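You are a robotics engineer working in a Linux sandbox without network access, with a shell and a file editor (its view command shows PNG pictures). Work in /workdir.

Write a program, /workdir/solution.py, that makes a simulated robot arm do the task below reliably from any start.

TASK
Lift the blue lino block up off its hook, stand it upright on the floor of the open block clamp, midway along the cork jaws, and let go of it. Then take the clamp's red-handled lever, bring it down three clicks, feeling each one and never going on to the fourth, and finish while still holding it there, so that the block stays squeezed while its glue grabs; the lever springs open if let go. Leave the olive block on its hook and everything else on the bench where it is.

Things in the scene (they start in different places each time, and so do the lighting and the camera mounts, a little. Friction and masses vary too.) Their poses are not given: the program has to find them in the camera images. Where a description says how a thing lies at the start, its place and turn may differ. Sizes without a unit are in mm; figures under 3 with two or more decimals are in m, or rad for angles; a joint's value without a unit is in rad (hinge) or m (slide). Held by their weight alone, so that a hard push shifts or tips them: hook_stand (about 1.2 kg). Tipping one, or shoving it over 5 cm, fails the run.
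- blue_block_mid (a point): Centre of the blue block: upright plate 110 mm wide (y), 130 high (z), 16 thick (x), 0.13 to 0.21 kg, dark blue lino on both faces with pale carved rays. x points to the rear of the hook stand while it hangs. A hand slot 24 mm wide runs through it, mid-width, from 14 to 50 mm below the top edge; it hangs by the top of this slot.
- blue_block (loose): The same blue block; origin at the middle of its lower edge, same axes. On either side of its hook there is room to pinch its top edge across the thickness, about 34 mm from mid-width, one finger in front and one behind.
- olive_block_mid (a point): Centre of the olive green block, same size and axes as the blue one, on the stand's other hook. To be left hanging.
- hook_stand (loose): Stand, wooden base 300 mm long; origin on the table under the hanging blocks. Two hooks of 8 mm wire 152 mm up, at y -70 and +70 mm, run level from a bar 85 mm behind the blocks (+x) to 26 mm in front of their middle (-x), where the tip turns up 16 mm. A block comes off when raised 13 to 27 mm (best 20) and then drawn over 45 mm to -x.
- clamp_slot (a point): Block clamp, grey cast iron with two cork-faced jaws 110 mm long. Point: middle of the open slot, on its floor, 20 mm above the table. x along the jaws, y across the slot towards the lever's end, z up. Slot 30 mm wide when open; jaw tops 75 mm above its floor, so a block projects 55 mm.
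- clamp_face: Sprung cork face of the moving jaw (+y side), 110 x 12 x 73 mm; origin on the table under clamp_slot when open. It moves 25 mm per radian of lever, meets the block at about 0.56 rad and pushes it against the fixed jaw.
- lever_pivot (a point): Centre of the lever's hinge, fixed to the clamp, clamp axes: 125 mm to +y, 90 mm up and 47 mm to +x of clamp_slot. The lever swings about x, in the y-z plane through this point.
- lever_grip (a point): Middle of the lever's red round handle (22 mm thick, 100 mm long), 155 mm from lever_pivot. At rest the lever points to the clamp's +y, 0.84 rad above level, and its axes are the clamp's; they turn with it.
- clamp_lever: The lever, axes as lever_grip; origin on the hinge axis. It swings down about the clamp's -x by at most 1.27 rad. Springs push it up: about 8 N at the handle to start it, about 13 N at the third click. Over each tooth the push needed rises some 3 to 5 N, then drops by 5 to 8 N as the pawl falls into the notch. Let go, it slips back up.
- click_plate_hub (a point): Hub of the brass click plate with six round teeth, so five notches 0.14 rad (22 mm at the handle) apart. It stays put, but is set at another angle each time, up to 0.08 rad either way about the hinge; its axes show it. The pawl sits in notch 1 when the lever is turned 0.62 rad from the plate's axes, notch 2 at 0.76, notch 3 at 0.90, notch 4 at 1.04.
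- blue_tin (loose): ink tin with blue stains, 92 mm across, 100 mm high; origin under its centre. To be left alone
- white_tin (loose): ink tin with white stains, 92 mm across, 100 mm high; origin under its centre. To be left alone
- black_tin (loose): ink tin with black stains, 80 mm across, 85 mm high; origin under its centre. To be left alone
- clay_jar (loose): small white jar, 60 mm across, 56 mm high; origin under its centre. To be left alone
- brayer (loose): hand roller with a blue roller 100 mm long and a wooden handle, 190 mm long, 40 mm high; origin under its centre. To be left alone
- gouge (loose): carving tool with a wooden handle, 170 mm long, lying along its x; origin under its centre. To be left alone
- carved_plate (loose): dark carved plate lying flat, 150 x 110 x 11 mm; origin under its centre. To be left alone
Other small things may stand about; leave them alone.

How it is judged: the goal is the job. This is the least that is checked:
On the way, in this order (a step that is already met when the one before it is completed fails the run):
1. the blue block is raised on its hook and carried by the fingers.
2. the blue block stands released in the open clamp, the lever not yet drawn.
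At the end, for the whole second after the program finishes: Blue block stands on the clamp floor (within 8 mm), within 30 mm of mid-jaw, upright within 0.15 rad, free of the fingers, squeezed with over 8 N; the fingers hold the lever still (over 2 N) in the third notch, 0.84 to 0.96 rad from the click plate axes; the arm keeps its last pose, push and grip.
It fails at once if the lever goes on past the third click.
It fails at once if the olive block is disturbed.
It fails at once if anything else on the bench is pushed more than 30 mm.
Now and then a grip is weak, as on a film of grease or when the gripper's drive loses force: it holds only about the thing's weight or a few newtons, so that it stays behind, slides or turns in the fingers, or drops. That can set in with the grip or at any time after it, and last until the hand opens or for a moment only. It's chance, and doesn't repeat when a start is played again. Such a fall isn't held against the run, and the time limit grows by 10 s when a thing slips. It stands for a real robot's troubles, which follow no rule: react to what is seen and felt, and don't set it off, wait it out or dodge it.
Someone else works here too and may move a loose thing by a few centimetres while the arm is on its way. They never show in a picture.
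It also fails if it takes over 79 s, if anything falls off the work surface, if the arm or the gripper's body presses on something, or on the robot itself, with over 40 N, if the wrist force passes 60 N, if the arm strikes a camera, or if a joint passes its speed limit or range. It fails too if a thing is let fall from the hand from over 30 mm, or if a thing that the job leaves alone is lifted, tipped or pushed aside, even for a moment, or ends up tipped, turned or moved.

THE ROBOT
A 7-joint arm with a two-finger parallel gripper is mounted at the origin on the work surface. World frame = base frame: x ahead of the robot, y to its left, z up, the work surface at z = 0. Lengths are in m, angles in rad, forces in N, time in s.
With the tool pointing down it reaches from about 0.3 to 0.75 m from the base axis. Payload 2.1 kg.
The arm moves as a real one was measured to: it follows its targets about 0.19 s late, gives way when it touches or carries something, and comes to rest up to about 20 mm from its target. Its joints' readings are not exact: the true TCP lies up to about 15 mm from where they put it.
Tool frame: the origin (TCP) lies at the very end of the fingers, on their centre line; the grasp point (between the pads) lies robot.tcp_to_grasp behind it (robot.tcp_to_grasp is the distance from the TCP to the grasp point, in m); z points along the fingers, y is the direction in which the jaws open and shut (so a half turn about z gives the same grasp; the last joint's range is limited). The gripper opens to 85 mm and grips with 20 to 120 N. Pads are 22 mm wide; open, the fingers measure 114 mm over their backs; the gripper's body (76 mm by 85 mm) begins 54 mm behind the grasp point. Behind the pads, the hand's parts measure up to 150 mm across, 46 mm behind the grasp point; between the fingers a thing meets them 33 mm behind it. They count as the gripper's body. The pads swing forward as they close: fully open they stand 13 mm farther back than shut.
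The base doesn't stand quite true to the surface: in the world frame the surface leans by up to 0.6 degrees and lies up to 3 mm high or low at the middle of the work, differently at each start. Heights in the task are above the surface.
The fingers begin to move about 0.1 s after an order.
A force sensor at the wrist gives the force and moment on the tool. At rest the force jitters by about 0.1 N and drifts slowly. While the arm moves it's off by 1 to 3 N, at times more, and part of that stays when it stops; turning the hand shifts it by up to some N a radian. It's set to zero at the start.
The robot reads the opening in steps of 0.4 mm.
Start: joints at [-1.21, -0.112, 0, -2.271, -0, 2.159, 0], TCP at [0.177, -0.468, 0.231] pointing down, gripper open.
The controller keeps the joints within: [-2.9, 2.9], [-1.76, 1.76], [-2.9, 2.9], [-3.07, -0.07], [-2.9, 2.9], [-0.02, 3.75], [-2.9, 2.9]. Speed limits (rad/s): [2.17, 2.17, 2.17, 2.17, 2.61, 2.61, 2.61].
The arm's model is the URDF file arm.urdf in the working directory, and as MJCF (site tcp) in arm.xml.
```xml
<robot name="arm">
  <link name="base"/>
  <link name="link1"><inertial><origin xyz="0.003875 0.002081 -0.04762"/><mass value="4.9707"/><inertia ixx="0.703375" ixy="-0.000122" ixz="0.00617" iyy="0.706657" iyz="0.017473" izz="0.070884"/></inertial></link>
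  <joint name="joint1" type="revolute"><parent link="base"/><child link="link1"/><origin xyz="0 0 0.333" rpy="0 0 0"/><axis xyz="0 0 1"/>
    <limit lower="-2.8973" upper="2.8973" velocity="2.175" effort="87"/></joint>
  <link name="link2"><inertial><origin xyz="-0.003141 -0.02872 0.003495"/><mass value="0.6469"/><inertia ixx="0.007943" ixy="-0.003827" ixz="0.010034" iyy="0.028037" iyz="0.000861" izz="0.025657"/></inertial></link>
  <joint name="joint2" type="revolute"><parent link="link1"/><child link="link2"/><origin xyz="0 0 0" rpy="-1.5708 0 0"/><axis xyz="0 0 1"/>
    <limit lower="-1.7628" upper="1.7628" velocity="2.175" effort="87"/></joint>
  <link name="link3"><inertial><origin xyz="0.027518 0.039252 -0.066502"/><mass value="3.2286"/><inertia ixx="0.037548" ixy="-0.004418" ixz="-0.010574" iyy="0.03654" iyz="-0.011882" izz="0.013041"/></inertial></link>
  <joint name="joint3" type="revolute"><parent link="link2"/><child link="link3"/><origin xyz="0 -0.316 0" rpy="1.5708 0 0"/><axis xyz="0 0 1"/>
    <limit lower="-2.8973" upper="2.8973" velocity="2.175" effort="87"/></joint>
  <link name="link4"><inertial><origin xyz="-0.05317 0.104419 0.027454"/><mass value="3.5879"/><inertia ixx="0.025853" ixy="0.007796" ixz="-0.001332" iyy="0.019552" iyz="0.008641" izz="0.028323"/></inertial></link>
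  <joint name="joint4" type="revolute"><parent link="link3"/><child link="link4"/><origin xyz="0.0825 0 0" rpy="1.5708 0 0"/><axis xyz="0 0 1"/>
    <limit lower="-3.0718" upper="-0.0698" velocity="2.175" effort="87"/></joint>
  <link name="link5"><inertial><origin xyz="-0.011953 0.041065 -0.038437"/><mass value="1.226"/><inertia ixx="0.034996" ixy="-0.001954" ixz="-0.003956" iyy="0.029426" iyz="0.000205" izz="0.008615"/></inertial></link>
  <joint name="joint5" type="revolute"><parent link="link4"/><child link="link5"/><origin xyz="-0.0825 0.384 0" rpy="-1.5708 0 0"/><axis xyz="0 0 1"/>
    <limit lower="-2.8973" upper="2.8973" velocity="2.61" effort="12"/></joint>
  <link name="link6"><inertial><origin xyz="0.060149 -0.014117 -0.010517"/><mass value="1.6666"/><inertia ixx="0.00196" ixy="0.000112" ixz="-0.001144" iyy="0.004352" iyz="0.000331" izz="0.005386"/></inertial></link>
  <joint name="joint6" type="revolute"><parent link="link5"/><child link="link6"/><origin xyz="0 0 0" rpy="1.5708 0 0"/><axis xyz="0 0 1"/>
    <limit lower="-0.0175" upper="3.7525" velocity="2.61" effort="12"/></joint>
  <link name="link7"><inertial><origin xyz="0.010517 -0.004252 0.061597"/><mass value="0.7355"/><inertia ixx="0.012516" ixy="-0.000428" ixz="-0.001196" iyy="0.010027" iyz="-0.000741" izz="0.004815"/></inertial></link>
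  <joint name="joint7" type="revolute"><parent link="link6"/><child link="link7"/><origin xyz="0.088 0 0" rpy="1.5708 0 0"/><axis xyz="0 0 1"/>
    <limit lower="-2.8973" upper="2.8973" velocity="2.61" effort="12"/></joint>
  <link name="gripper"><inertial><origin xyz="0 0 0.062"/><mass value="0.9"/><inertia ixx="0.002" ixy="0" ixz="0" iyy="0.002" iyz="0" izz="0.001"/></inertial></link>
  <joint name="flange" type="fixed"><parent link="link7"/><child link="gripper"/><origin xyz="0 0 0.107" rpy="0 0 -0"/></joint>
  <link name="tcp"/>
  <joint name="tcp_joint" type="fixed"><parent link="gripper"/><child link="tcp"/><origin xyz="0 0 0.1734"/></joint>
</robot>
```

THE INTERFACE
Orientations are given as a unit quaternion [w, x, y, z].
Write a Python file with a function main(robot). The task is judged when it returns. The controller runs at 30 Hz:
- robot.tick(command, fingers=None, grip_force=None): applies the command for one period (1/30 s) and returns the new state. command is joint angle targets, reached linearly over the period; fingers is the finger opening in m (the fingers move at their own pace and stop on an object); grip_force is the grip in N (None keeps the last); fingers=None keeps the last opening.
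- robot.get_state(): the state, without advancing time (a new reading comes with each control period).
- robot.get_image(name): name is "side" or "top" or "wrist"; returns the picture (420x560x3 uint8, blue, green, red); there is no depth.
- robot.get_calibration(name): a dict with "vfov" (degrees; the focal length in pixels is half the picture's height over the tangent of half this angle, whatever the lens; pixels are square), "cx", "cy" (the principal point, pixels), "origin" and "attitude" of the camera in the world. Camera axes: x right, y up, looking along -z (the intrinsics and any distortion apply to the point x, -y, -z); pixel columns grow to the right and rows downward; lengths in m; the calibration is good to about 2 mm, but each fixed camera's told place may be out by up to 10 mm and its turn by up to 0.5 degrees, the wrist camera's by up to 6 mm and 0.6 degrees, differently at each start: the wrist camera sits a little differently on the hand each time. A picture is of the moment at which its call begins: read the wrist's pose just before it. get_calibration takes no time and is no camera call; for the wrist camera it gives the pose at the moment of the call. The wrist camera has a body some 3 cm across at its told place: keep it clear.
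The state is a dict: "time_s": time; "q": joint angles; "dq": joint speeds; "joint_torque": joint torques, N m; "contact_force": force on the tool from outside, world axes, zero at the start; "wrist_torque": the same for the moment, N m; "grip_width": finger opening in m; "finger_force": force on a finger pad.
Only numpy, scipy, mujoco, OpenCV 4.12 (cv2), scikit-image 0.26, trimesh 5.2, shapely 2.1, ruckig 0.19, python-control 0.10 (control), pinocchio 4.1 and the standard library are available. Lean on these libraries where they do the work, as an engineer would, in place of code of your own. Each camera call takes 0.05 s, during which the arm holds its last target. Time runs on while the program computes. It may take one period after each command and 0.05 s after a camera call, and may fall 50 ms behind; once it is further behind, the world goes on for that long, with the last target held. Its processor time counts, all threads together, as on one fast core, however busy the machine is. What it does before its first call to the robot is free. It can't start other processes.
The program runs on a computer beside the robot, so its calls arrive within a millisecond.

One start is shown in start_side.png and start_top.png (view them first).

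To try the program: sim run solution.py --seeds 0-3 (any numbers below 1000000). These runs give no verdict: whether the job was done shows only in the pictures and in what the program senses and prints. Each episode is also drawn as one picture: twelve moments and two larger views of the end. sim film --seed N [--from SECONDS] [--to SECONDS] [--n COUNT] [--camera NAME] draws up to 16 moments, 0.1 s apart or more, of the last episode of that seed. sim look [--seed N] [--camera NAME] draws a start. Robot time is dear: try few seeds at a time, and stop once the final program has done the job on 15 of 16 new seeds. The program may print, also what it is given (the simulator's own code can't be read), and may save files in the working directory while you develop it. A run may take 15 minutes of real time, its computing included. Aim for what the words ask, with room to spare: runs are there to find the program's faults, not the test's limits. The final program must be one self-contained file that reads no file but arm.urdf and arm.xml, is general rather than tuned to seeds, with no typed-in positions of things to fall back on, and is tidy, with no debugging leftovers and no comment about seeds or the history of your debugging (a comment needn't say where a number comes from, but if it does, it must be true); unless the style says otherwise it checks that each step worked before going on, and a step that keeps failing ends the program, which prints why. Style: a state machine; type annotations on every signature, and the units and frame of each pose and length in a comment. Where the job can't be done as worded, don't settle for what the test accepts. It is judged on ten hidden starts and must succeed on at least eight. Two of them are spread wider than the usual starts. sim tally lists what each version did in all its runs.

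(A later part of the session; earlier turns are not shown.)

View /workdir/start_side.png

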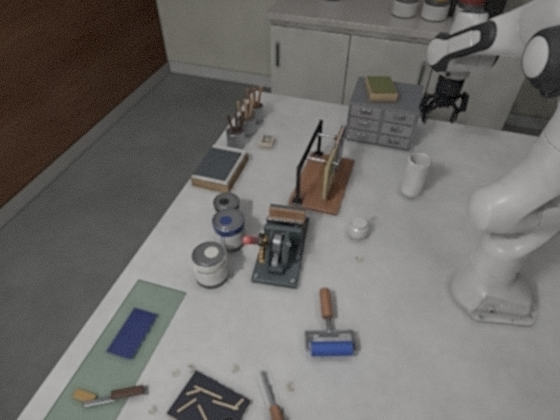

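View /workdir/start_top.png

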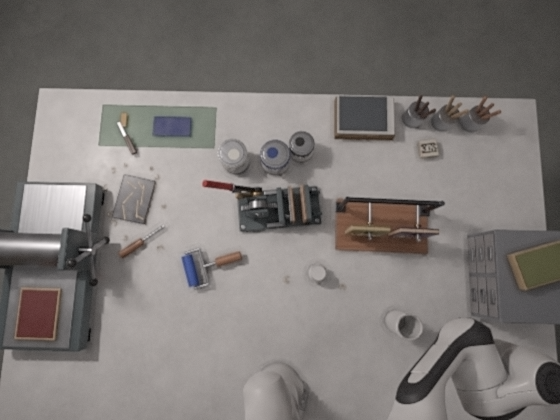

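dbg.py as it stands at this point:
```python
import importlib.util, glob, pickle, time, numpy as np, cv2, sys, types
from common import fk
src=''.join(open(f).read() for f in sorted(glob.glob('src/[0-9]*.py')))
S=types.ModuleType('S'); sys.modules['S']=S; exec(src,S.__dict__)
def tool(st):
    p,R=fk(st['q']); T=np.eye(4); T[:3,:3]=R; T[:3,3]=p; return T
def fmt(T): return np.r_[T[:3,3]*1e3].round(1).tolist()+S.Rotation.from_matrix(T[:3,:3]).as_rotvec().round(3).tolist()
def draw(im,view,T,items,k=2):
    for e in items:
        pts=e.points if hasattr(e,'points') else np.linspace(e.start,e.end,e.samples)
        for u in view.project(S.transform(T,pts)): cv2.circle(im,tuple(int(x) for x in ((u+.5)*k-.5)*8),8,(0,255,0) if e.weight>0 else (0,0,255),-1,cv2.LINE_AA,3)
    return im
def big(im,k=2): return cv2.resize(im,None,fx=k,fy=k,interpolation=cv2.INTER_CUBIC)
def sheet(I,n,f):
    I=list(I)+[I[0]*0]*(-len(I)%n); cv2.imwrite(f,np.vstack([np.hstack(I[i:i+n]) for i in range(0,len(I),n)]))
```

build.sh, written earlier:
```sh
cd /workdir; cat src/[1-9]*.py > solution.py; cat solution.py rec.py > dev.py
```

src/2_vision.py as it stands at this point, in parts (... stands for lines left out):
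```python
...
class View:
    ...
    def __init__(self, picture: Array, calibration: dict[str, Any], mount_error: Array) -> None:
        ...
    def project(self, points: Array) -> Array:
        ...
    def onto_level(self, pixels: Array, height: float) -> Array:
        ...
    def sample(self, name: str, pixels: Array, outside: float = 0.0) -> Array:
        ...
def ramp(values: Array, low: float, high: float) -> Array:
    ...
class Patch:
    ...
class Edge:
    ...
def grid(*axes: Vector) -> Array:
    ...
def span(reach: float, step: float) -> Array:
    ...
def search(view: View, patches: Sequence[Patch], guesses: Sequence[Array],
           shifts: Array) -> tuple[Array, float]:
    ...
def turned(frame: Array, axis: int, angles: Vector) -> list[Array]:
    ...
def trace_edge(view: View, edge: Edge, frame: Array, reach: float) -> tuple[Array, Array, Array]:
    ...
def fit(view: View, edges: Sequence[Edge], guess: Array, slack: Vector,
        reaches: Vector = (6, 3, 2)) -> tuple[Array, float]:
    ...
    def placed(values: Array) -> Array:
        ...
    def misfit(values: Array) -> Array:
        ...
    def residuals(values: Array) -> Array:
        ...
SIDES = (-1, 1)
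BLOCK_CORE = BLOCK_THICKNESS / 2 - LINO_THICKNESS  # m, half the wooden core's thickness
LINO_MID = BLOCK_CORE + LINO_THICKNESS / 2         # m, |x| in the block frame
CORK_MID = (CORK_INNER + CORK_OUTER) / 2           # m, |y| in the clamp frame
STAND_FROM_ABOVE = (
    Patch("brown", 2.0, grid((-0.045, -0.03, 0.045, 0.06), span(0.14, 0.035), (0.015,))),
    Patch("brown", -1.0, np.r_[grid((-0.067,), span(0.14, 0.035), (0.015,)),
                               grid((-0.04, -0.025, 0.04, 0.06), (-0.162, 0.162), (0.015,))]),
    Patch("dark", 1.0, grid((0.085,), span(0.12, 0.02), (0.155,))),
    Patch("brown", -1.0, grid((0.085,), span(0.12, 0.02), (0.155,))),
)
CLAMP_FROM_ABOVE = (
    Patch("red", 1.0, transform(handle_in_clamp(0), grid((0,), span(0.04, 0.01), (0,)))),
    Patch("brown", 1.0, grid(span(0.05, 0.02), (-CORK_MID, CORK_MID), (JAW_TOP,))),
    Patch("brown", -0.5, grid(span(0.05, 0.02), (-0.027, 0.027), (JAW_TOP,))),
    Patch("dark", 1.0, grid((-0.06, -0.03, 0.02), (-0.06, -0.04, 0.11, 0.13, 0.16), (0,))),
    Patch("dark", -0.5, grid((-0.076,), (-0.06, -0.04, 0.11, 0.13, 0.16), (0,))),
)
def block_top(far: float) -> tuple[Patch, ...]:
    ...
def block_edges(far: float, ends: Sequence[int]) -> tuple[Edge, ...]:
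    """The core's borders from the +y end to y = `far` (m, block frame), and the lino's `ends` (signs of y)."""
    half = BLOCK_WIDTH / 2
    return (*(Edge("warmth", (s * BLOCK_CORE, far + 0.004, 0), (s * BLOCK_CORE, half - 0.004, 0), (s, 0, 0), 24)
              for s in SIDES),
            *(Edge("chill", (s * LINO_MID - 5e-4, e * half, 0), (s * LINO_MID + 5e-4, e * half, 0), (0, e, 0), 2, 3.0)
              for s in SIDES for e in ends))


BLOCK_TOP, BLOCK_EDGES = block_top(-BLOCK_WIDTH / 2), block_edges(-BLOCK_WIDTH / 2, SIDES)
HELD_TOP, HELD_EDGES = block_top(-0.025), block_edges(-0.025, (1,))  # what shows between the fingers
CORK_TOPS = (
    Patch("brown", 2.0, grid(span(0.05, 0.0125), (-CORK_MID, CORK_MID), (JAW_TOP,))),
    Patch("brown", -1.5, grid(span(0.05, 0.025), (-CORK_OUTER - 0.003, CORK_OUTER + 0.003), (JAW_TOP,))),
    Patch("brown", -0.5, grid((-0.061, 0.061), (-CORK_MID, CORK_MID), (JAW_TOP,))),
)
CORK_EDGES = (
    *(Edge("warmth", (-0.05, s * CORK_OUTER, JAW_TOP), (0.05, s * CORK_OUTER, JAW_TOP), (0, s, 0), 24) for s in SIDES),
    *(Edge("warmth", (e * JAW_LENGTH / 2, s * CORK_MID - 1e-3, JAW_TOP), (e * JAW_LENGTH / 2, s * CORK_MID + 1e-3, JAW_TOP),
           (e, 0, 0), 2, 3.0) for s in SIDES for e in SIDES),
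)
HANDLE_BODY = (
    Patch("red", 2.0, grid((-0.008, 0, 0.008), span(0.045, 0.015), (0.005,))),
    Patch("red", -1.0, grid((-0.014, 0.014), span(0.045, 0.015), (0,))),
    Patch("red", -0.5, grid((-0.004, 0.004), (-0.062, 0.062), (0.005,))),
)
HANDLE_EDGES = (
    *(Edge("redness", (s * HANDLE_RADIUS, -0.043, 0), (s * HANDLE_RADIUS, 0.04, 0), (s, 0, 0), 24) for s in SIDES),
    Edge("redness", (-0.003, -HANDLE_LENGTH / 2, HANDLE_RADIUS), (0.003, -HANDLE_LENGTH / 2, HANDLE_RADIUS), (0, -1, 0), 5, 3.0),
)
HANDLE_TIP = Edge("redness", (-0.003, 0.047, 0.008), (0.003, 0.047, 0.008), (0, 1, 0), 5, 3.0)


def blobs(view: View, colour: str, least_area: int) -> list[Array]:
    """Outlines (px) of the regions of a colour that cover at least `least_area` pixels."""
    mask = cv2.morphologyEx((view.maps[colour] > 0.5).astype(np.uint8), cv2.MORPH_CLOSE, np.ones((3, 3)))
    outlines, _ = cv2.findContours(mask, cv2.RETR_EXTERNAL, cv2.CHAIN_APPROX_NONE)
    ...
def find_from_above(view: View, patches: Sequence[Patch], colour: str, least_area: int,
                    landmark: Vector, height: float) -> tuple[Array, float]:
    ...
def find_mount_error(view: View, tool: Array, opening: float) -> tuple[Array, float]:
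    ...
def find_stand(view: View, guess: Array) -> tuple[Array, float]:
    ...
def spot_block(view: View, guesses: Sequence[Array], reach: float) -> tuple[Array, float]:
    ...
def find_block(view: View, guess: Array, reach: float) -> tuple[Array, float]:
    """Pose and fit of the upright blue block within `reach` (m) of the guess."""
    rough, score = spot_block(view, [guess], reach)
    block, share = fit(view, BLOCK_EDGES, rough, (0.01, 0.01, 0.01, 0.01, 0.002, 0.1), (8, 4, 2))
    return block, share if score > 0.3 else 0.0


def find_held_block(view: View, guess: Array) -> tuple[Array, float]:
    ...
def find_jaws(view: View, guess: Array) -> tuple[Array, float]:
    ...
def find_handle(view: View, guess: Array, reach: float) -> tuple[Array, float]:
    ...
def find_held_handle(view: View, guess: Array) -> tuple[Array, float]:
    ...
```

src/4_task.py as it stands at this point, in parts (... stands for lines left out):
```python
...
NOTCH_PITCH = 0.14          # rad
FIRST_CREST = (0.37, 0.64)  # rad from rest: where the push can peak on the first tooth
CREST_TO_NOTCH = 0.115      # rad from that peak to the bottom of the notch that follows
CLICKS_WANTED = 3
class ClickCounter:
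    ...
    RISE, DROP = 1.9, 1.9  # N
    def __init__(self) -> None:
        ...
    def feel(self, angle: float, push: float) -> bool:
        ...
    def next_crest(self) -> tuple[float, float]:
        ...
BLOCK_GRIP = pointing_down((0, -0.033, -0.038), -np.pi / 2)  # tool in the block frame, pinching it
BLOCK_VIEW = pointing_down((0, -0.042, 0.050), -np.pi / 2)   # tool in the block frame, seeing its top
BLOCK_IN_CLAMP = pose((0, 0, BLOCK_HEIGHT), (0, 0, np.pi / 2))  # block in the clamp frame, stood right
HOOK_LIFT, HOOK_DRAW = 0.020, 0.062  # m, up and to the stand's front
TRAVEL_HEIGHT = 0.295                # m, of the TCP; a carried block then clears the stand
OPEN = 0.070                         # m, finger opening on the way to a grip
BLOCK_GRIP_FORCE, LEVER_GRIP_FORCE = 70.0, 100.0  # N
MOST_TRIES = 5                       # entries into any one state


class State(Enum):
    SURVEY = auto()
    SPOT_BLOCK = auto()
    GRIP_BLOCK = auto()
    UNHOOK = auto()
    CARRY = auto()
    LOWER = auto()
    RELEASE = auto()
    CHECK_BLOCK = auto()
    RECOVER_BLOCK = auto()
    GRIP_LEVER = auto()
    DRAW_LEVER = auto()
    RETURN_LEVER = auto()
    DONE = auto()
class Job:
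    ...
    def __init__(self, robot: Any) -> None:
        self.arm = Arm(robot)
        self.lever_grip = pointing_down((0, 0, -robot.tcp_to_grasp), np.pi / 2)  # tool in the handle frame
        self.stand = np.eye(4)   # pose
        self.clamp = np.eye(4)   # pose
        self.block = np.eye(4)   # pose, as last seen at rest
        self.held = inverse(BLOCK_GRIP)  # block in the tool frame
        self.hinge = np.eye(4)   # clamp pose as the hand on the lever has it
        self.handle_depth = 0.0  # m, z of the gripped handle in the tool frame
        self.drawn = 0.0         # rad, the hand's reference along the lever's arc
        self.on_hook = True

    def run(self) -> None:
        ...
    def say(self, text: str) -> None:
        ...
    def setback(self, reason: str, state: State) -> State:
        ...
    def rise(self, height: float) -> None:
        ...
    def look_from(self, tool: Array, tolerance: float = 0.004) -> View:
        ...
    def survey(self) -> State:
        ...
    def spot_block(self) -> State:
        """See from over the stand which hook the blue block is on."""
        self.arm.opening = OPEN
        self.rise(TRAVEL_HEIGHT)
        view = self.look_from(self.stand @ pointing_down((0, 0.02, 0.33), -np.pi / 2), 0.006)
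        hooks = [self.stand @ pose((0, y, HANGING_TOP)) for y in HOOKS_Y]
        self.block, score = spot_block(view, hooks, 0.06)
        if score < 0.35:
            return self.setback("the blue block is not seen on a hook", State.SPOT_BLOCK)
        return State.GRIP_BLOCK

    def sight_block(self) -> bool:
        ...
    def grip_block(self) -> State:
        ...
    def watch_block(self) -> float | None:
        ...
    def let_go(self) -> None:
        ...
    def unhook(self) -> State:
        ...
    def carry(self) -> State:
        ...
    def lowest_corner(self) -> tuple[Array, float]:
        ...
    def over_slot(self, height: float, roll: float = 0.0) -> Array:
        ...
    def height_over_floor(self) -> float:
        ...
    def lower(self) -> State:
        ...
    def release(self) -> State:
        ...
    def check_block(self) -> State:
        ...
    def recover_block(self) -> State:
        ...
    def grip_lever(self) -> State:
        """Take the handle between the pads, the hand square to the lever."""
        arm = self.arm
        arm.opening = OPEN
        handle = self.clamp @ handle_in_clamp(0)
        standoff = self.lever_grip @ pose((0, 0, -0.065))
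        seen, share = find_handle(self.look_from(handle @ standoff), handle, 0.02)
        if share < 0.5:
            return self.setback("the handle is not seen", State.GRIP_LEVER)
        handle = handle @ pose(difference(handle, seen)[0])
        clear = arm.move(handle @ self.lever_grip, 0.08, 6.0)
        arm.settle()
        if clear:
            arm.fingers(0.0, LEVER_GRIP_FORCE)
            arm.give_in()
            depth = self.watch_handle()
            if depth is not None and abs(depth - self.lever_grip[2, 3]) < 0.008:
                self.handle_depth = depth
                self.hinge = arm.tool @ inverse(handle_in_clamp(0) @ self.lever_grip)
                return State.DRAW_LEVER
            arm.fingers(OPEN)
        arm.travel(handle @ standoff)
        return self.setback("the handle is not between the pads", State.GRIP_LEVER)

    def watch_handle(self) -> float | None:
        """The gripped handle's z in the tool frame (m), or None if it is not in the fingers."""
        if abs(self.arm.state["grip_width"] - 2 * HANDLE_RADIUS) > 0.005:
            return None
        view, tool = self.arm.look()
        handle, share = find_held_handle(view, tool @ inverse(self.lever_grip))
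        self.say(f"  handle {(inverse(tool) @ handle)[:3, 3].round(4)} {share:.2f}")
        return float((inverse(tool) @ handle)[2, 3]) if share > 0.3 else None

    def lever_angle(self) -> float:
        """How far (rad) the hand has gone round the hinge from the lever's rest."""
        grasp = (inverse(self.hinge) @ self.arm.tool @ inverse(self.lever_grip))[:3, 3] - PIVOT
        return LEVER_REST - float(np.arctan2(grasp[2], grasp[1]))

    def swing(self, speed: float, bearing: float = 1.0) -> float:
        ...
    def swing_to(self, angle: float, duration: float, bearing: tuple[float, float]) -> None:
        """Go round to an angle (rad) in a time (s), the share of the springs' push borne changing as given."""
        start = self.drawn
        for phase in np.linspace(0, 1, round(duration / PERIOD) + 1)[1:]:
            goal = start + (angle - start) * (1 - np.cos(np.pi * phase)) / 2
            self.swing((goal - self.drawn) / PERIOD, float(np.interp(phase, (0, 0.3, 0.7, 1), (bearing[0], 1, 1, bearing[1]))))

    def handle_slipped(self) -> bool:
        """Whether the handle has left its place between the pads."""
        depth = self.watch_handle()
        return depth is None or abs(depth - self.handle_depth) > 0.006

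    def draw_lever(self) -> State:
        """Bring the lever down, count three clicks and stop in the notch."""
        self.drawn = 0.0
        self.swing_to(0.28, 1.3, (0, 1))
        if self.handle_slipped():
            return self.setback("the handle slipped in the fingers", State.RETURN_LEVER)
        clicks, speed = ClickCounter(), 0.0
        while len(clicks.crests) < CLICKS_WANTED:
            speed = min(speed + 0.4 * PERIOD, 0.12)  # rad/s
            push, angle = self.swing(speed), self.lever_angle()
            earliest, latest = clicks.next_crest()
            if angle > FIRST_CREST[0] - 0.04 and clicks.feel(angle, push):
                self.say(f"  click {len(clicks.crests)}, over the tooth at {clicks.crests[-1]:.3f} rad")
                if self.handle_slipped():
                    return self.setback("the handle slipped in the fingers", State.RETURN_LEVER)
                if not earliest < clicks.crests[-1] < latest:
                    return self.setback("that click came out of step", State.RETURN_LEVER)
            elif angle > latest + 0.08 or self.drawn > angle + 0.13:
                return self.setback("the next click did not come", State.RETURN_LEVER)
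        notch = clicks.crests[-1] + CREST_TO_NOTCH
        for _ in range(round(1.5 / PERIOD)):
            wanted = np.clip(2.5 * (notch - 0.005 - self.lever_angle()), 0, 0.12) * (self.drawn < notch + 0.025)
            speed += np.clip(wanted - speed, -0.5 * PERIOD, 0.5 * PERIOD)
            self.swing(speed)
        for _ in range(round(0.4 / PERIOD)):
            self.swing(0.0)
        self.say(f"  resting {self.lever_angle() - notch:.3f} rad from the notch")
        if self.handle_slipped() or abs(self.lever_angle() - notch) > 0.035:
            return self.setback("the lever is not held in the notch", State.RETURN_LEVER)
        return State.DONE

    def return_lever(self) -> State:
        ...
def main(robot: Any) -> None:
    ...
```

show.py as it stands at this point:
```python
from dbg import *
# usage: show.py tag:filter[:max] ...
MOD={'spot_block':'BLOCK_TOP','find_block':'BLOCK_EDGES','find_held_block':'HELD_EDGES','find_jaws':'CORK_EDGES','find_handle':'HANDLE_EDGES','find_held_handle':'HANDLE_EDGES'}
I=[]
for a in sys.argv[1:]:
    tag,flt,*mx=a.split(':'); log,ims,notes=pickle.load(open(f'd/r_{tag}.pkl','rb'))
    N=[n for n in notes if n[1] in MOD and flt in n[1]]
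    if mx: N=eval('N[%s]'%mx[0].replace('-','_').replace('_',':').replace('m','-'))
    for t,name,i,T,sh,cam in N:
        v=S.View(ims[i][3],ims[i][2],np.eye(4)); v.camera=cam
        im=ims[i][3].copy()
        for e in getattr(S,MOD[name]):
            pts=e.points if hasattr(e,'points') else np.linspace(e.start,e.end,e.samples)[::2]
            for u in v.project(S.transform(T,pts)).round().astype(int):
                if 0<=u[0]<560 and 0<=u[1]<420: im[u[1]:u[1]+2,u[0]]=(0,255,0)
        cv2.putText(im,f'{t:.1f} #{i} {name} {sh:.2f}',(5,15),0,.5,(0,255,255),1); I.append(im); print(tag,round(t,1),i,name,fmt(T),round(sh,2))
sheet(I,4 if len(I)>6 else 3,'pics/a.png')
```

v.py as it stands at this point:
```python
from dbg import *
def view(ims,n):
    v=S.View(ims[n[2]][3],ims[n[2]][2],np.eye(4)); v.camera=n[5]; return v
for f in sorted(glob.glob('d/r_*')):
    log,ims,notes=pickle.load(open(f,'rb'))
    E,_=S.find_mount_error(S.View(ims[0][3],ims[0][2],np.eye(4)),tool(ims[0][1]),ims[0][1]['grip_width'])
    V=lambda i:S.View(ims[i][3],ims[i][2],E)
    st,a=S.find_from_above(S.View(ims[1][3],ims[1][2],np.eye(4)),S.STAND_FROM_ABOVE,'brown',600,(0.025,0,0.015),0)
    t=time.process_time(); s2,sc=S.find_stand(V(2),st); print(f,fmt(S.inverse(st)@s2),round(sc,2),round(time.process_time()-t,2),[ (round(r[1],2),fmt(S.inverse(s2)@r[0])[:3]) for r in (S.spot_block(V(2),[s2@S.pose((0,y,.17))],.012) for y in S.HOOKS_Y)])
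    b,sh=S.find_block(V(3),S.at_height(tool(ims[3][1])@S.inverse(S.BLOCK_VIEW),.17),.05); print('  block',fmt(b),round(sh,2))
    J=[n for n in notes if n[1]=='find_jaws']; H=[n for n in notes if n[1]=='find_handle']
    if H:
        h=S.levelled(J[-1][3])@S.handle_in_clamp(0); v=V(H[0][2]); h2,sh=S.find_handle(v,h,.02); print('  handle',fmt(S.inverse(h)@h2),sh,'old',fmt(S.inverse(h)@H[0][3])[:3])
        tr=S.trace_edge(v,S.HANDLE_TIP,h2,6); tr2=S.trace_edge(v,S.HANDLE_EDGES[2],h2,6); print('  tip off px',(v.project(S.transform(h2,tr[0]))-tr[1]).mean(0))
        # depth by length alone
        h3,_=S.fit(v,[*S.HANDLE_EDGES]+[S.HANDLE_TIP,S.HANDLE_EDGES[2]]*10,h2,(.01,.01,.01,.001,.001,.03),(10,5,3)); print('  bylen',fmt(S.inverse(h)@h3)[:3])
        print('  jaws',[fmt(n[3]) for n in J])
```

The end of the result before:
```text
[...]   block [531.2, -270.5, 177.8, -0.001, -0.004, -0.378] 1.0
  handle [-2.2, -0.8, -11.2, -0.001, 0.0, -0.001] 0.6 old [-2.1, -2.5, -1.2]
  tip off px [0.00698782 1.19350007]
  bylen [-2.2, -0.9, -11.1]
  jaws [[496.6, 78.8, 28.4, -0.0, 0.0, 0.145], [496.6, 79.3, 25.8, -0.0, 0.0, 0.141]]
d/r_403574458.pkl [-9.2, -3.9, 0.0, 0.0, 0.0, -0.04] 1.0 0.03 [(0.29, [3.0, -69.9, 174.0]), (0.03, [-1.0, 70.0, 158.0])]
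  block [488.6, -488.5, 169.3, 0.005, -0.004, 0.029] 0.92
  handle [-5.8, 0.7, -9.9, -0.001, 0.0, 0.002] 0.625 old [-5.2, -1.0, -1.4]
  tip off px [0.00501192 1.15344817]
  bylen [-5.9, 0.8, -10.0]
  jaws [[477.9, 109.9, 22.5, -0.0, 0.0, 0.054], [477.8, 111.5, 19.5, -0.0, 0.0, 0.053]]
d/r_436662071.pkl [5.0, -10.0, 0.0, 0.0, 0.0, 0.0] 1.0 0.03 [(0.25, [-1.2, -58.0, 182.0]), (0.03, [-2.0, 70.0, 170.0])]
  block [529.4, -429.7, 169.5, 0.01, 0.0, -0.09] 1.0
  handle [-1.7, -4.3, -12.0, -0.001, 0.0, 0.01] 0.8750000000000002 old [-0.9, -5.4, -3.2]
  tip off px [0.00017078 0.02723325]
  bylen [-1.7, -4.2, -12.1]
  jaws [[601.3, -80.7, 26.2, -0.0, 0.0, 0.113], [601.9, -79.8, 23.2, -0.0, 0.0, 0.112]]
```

```bash
cd /workdir; python - <<'E'
s=open('src/2_vision.py').read()
s=s.replace("(-0.003, 0.047, 0.008), (0.003, 0.047, 0.008)","(-0.003, 0.042, 0.008), (0.003, 0.042, 0.008)").replace("(s * HANDLE_RADIUS, 0.04, 0)","(s * HANDLE_RADIUS, 0.033, 0)")
s=s.replace("return block, share if score > 0.3 else 0.0","return block, share if score > BLOCK_SCORE else 0.0").replace("HELD_TOP, HELD_EDGES =","BLOCK_SCORE = 0.11  # least score of BLOCK_TOP on the blue block; the olive one stays well below\nHELD_TOP, HELD_EDGES =")
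open('src/2_vision.py','w').write(s)
s=open('src/4_task.py').read()
s=s.replace('''        hooks = [self.stand @ pose((0, y, HANGING_TOP)) for y in HOOKS_Y]
        self.block, score = spot_block(view, hooks, 0.06)
        if score < 0.35:
''','''        stand, score = find_stand(view, self.stand)
        if score < 0.6:
            return self.setback("the stand is not seen", State.SPOT_BLOCK)
        self.stand = stand
        block, score = spot_block(view, [stand @ pose((0, y, HANGING_TOP)) for y in HOOKS_Y], 0.014)
        self.block = at_height(block, HANGING_TOP)
        if score < BLOCK_SCORE:
''')
a=s.index("    def watch_handle"); b=s.index("    def lever_angle")
s=s[:a]+'''    def watch_handle(self) -> Array | None:
        """The gripped handle's pose in the tool frame, or None if it is not in the fingers."""
        if abs(self.arm.state["grip_width"] - 2 * HANDLE_RADIUS) > 0.005:
            return None
        view, tool = self.arm.look()
        self.eye = (inverse(tool) @ view.camera)[:3, 3]
        handle, share = find_held_handle(view, tool @ inverse(self.lever_grip))
        return inverse(tool) @ handle if share > 0.3 else None

    def handle_slip(self) -> float:
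        """How far (m) the handle has slid up the fingers since it was gripped; infinite if it is gone.

        The line of sight to the handle's inner end shows this finely; its apparent distance,
        which varies with the light, is a coarse second opinion.
        """
        handle = self.watch_handle()
        if handle is None:
            return np.inf
        then, now = (transform(frame, np.array(HANDLE_START)) - self.eye for frame in (self.handle, handle))
        by_sight, by_distance = then[2] - now[2] * then[0] / now[0], then[2] - now[2]
        self.say(f"  slip {by_sight:.4f} {by_distance:.4f}")
        return float(by_distance if by_distance > 0.010 and by_distance > by_sight + 0.010 else by_sight)

'''+s[b:]
a=s.index("    def handle_slipped"); b=s.index("    def draw_lever")
s=s[:a]+s[b:]
s=s.replace("self.handle_slipped()","abs(self.handle_slip()) > MOST_HANDLE_SLIP")
s=s.replace('''            depth = self.watch_handle()
            if depth is not None and abs(depth - self.lever_grip[2, 3]) < 0.008:
                self.handle_depth = depth
''','''            held = self.watch_handle()
            if held is not None and np.linalg.norm((self.lever_grip @ held)[:3, 3]) < 0.014:
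                self.handle = held
''')
s=s.replace('''        depth = self.watch_handle()
        slip = 0.0 if depth is None else max(self.handle_depth - depth, 0.0)  # m
        rest = min(slip / LEVER_LENGTH, self.drawn)
''','''        rest = min(float(np.clip(self.handle_slip(), 0, 0.024)) / LEVER_LENGTH, self.drawn)
''')
s=s.replace("        self.handle_depth = 0.0  # m, z of the gripped handle in the tool frame\n","        self.handle = inverse(self.lever_grip)  # handle in the tool frame, as seen when gripped\n        self.eye = np.zeros(3)   # m, wrist camera in the tool frame\n")
s=s.replace("MOST_TRIES = 5 ","MOST_HANDLE_SLIP = 0.005             # m\nMOST_TRIES = 5 ")
open('src/4_task.py','w').write(s)
s=open('src/2_vision.py').read()
s=s.replace("HANDLE_EDGES = (","HANDLE_START = (0, -HANDLE_LENGTH / 2, HANDLE_RADIUS)  # m, handle frame: top of its inner end\nHANDLE_EDGES = (")
open('src/2_vision.py','w').write(s)
E
sh build.sh; sim run dev.py --seeds 5-12 > o.txt; cat o.txt
```

```text
seed 5: ran (31.62 s, 0.06 s of it while the program computed)
  peaks (forces smoothed over 0.04 s; joint_speed as a share of its limit): {'wrist_N': 18.84, 'joint_speed': 0.45}
  printed:
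      0.0 s  SURVEY
      0.1 s  SPOT_BLOCK
      2.7 s  GRIP_BLOCK
      6.0 s  UNHOOK
      8.4 s  CARRY
     12.0 s  LOWER
     15.5 s  RELEASE
     16.5 s  CHECK_BLOCK
     16.9 s    block -5 mm from mid-jaw, its top -0 mm from due height
     16.9 s  GRIP_LEVER
     21.6 s  DRAW_LEVER
     22.9 s    slip 0.0013 -0.0021
     25.9 s    click 1, over the tooth at 0.510 rad
     25.9 s    slip 0.0007 -0.0103
     27.0 s    click 2, over the tooth at 0.639 rad
     27.0 s    slip 0.0019 -0.0086
     28.3 s    click 3, over the tooth at 0.767 rad
     28.3 s    slip 0.0021 -0.0063
     30.3 s    resting -0.021 rad from the notch
     30.3 s    slip 0.0028 -0.0049
     30.3 s  done: holding the lever in its third notch
    tag 561112436
seed 6: ran (31.41 s, 0.11 s of it while the program computed)
  peaks (forces smoothed over 0.04 s; joint_speed as a share of its limit): {'wrist_N': 19.12, 'joint_speed': 0.45}
  printed:
      0.0 s  SURVEY
      0.1 s  SPOT_BLOCK
      2.3 s  GRIP_BLOCK
      5.4 s  UNHOOK
      7.8 s  CARRY
     11.8 s  LOWER
     14.8 s  RELEASE
     15.9 s  CHECK_BLOCK
     16.3 s    block -2 mm from mid-jaw, its top -0 mm from due height
     16.3 s  GRIP_LEVER
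     21.5 s  DRAW_LEVER
     22.8 s    slip 0.0009 -0.0015
     25.7 s    click 1, over the tooth at 0.507 rad
     25.7 s    slip 0.0007 0.0007
     27.0 s    click 2, over the tooth at 0.635 rad
     27.0 s    slip 0.0006 -0.0001
     28.1 s    click 3, over the tooth at 0.762 rad
     28.1 s    slip 0.0010 -0.0140
     30.1 s    resting -0.018 rad from the notch
     30.1 s    slip 0.0021 -0.0106
     30.1 s  done: holding the lever in its third notch
    tag 561078961
seed 7: ran (32.63 s)
  peaks (forces smoothed over 0.04 s; joint_speed as a share of its limit): {'wrist_N': 16.25, 'joint_speed': 0.45}
  printed:
      0.0 s  SURVEY
      0.1 s  SPOT_BLOCK
      3.4 s  GRIP_BLOCK
      6.4 s  UNHOOK
      8.8 s  CARRY
     13.0 s  LOWER
     16.1 s  RELEASE
     17.1 s  CHECK_BLOCK
     17.5 s    block -4 mm from mid-jaw, its top 1 mm from due height
     17.5 s  GRIP_LEVER
     22.9 s  DRAW_LEVER
     24.2 s    slip 0.0012 -0.0034
     26.8 s    click 1, over the tooth at 0.475 rad
     26.8 s    slip 0.0009 -0.0097
     28.1 s    click 2, over the tooth at 0.608 rad
     28.1 s    slip 0.0010 -0.0122
     29.3 s    click 3, over the tooth at 0.739 rad
     29.3 s    slip 0.0003 -0.0055
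     31.3 s    resting -0.015 rad from the notch
     31.3 s    slip 0.0014 -0.0048
     31.3 s  done: holding the lever in its third notch
    tag 561408185
seed 8: ran (30.37 s, 0.1 s of it while the program computed)
  peaks (forces smoothed over 0.04 s; joint_speed as a share of its limit): {'wrist_N': 16.17, 'joint_speed': 0.42}
  printed:
      0.0 s  SURVEY
      0.1 s  SPOT_BLOCK
      2.5 s  GRIP_BLOCK
      5.5 s  UNHOOK
      7.9 s  CARRY
     11.2 s  LOWER
     14.2 s  RELEASE
     15.2 s  CHECK_BLOCK
     15.6 s    block 1 mm from mid-jaw, its top -0 mm from due height
     15.6 s  GRIP_LEVER
     20.8 s  DRAW_LEVER
     22.2 s    slip 0.0011 -0.0117
     24.6 s    click 1, over the tooth at 0.463 rad
     24.6 s    slip 0.0005 -0.0177
     25.9 s    click 2, over the tooth at 0.597 rad
     25.9 s    slip 0.0003 -0.0080
     27.1 s    click 3, over the tooth at 0.729 rad
     27.1 s    slip -0.0001 -0.0083
     29.0 s    resting -0.008 rad from the notch
     29.0 s    slip 0.0009 -0.0089
     29.0 s  done: holding the lever in its third notch
    tag 564064855
seed 9: ran (30.88 s, 0.05 s of it while the program computed)
  peaks (forces smoothed over 0.04 s; joint_speed as a share of its limit): {'wrist_N': 17.73, 'joint_speed': 0.45}
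  printed:
      0.0 s  SURVEY
      0.1 s  SPOT_BLOCK
      2.1 s  GRIP_BLOCK
      5.1 s  UNHOOK
      7.5 s  CARRY
     11.0 s  LOWER
     14.2 s  RELEASE
     15.2 s  CHECK_BLOCK
     15.6 s    block -4 mm from mid-jaw, its top -1 mm from due height
     15.6 s  GRIP_LEVER
     20.9 s  DRAW_LEVER
     22.3 s    slip -0.0002 0.0029
     25.2 s    click 1, over the tooth at 0.507 rad
     25.2 s    slip 0.0011 0.0005
     26.4 s    click 2, over the tooth at 0.641 rad
     26.4 s    slip -0.0005 -0.0138
     27.6 s    click 3, over the tooth at 0.770 rad
     27.6 s    slip 0.0008 -0.0065
     29.5 s    resting -0.013 rad from the notch
     29.5 s    slip 0.0015 -0.0060
     29.5 s  done: holding the lever in its third notch
    tag 603875826
seed 10: ran (31.67 s, 0.07 s of it while the program computed)
  peaks (forces smoothed over 0.04 s; joint_speed as a share of its limit): {'wrist_N': 17.12, 'joint_speed': 0.45}
  printed:
      0.0 s  SURVEY
      0.1 s  SPOT_BLOCK
      2.4 s  GRIP_BLOCK
      5.6 s  UNHOOK
      8.0 s  CARRY
     11.8 s  LOWER
     15.0 s  RELEASE
     16.0 s  CHECK_BLOCK
     16.4 s    block -3 mm from mid-jaw, its top -1 mm from due height
     16.4 s  GRIP_LEVER
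     21.5 s  DRAW_LEVER
     22.8 s    slip 0.0008 -0.0010
     25.9 s    click 1, over the tooth at 0.533 rad
     25.9 s    slip 0.0004 -0.0040
     27.2 s    click 2, over the tooth at 0.660 rad
     27.2 s    slip 0.0004 -0.0038
     28.4 s    click 3, over the tooth at 0.794 rad
     28.4 s    slip -0.0000 -0.0033
     30.3 s    resting -0.017 rad from the notch
     30.3 s    slip 0.0007 -0.0031
     30.3 s  done: holding the lever in its third notch
    tag 600093002
seed 11: ran (33.02 s, 0.12 s of it while the program computed)
  peaks (forces smoothed over 0.04 s; joint_speed as a share of its limit): {'wrist_N': 16.22, 'joint_speed': 0.46}
  printed:
      0.0 s  SURVEY
      0.1 s  SPOT_BLOCK
      3.4 s  GRIP_BLOCK
      6.4 s  UNHOOK
      8.8 s  CARRY
     13.0 s  LOWER
     16.1 s  RELEASE
     17.1 s  CHECK_BLOCK
     17.6 s    block -4 mm from mid-jaw, its top 2 mm from due height
     17.6 s  GRIP_LEVER
     22.9 s  DRAW_LEVER
     24.3 s    slip 0.0010 -0.0033
     27.2 s    click 1, over the tooth at 0.516 rad
     27.2 s    slip 0.0009 -0.0057
     28.4 s    click 2, over the tooth at 0.645 rad
     28.4 s    slip 0.0001 -0.0073
     29.7 s    click 3, over the tooth at 0.784 rad
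     29.7 s    slip -0.0003 -0.0059
     31.7 s    resting -0.015 rad from the notch
     31.7 s    slip 0.0006 -0.0059
     31.7 s  done: holding the lever in its third notch
    tag 604186331
seed 12: ran (30.66 s, 0.16 s of it while the program computed)
  peaks (forces smoothed over 0.04 s; joint_speed as a share of its limit): {'wrist_N': 16.65, 'joint_speed': 0.45}
  printed:
      0.0 s  SURVEY
      0.1 s  SPOT_BLOCK
      2.3 s  GRIP_BLOCK
      5.3 s  UNHOOK
      7.7 s  CARRY
     11.6 s  LOWER
     15.0 s  RELEASE
     16.1 s  CHECK_BLOCK
     16.5 s    block -2 mm from mid-jaw, its top -0 mm from due height
     16.5 s  GRIP_LEVER
     21.1 s  DRAW_LEVER
     22.4 s    slip 0.0006 -0.0019
     24.8 s    click 1, over the tooth at 0.457 rad
     24.8 s    slip 0.0009 -0.0024
     26.1 s    click 2, over the tooth at 0.586 rad
     26.1 s    slip -0.0010 -0.0031
     27.4 s    click 3, over the tooth at 0.720 rad
     27.4 s    slip -0.0006 -0.0046
     29.3 s    resting -0.015 rad from the notch
     29.3 s    slip 0.0017 -0.0050
     29.3 s  done: holding the lever in its third notch
    tag 603523653
seed 5 drawn, picture: /workdir/pics/film_23_5.png
seed 6 drawn, picture: /workdir/pics/film_23_6.png
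seed 7 drawn, picture: /workdir/pics/film_23_7.png
seed 8 drawn, picture: /workdir/pics/film_23_8.png
seed 9 drawn, picture: /workdir/pics/film_23_9.png
seed 10 drawn, picture: /workdir/pics/film_23_10.png
seed 11 drawn, picture: /workdir/pics/film_23_11.png
seed 12 drawn, picture: /workdir/pics/film_23_12.png
8 run
```

```bash
cd /workdir; cat > lev.py <<'E'
from dbg import *
import matplotlib; matplotlib.use('Agg'); import matplotlib.pyplot as plt
from scipy.optimize import least_squares
tags=[l.split()[1] for l in open('o.txt') if l.strip().startswith('tag')]
fig,ax=plt.subplots((len(tags)+1)//2,2,figsize=(20,14)); ax=ax.ravel()
for k,tag in enumerate(tags):
    log,ims,notes=pickle.load(open(f'd/r_{tag}.pkl','rb'))
    F=np.array([(n[0],n[2],n[3]) for n in notes if n[1]=='feel'])
    if not len(F): continue
    t=np.array([l[1]['time_s'] for l in log])
    c=S.levelled([n for n in notes if n[1]=='find_jaws'][-1][3]); t0=[n for n in notes if n[1]=='find_held_handle'][0][0]
    g=np.array([S.transform(S.inverse(c)@tool(l[1]),np.array([0,0,-.0187]))-S.PIVOT for l in log if l[1]['time_s']>t0+.1])
    r=least_squares(lambda x:np.linalg.norm(g[:,1:]-x[:2],axis=1)-x[2],[0,0,.155]).x
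    a=np.arctan2(g[:,2]-r[1],g[:,1]-r[0])
    print(tag,'circle',(r*1e3).round(1),'start',a[0].round(3),'swept',(a[0]-a[-1]).round(3),'x',(g[[0,-1],0]*1e3).round(1),'mount',fmt(notes[0][3])[:3], 'H',fmt(S.inverse(c@S.handle_in_clamp(0))@[n for n in notes if n[1]=='find_handle'][0][3])[:3])
    ax[k].plot(F[:,1],F[:,2]-F[0,2],'.-'); m=t>=F[0,0]-1e-6; f=np.array([l[1]['contact_force'][2] for l in log])[m]; ax[k].plot(F[:,1],f[:len(F)]-f[0],lw=.7); ax[k].grid()
plt.tight_layout(); plt.savefig('pics/a.png',dpi=90)
E
python lev.py
```

View /workdir/pics/a.png

View /workdir/pics/film_23_8.png

```text
561112436 circle [ 12.8  -0.7 141.5] start 0.906 swept 0.958 x [-0.8  2.4] mount [-2.9, 2.4, 0.0] H [-0.9, -5.6, -2.2]
561078961 circle [ 11.4  -1.8 143.2] start 0.897 swept 0.942 x [-0.6  2.4] mount [-2.6, -3.9, 5.5] H [-1.4, -4.5, -3.5]
561408185 circle [ 14.2   4.  141.3] start 0.9 swept 0.932 x [-4.1 -0.3] mount [0.7, -2.9, 2.7] H [-5.0, -1.2, -0.4]
564064855 circle [ 10.   -0.5 145.4] start 0.881 swept 0.898 x [-0.1  3.6] mount [0.5, -4.2, 2.1] H [-1.5, -2.9, -3.5]
603875826 circle [ 11.   -2.8 144. ] start 0.895 swept 0.951 x [1.7 5.2] mount [-3.5, -2.9, 2.5] H [0.9, -5.2, -3.9]
600093002 circle [ 15.5   0.  141.4] start 0.885 swept 0.983 x [-1.2  1. ] mount [3.0, -5.1, -2.5] H [-1.2, -3.6, -6.9]
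604186331 circle [ 13.5   3.3 141.6] start 0.888 swept 0.975 x [-6.7 -3.7] mount [-2.3, -5.7, -1.5] H [-7.6, -1.9, -2.4]
603523653 circle [ 14.5  -1.5 140.8] start 0.89 swept 0.909 x [-3.2  0. ] mount [-0.6, -1.7, 5.2] H [-2.6, -6.0, -6.8]
```

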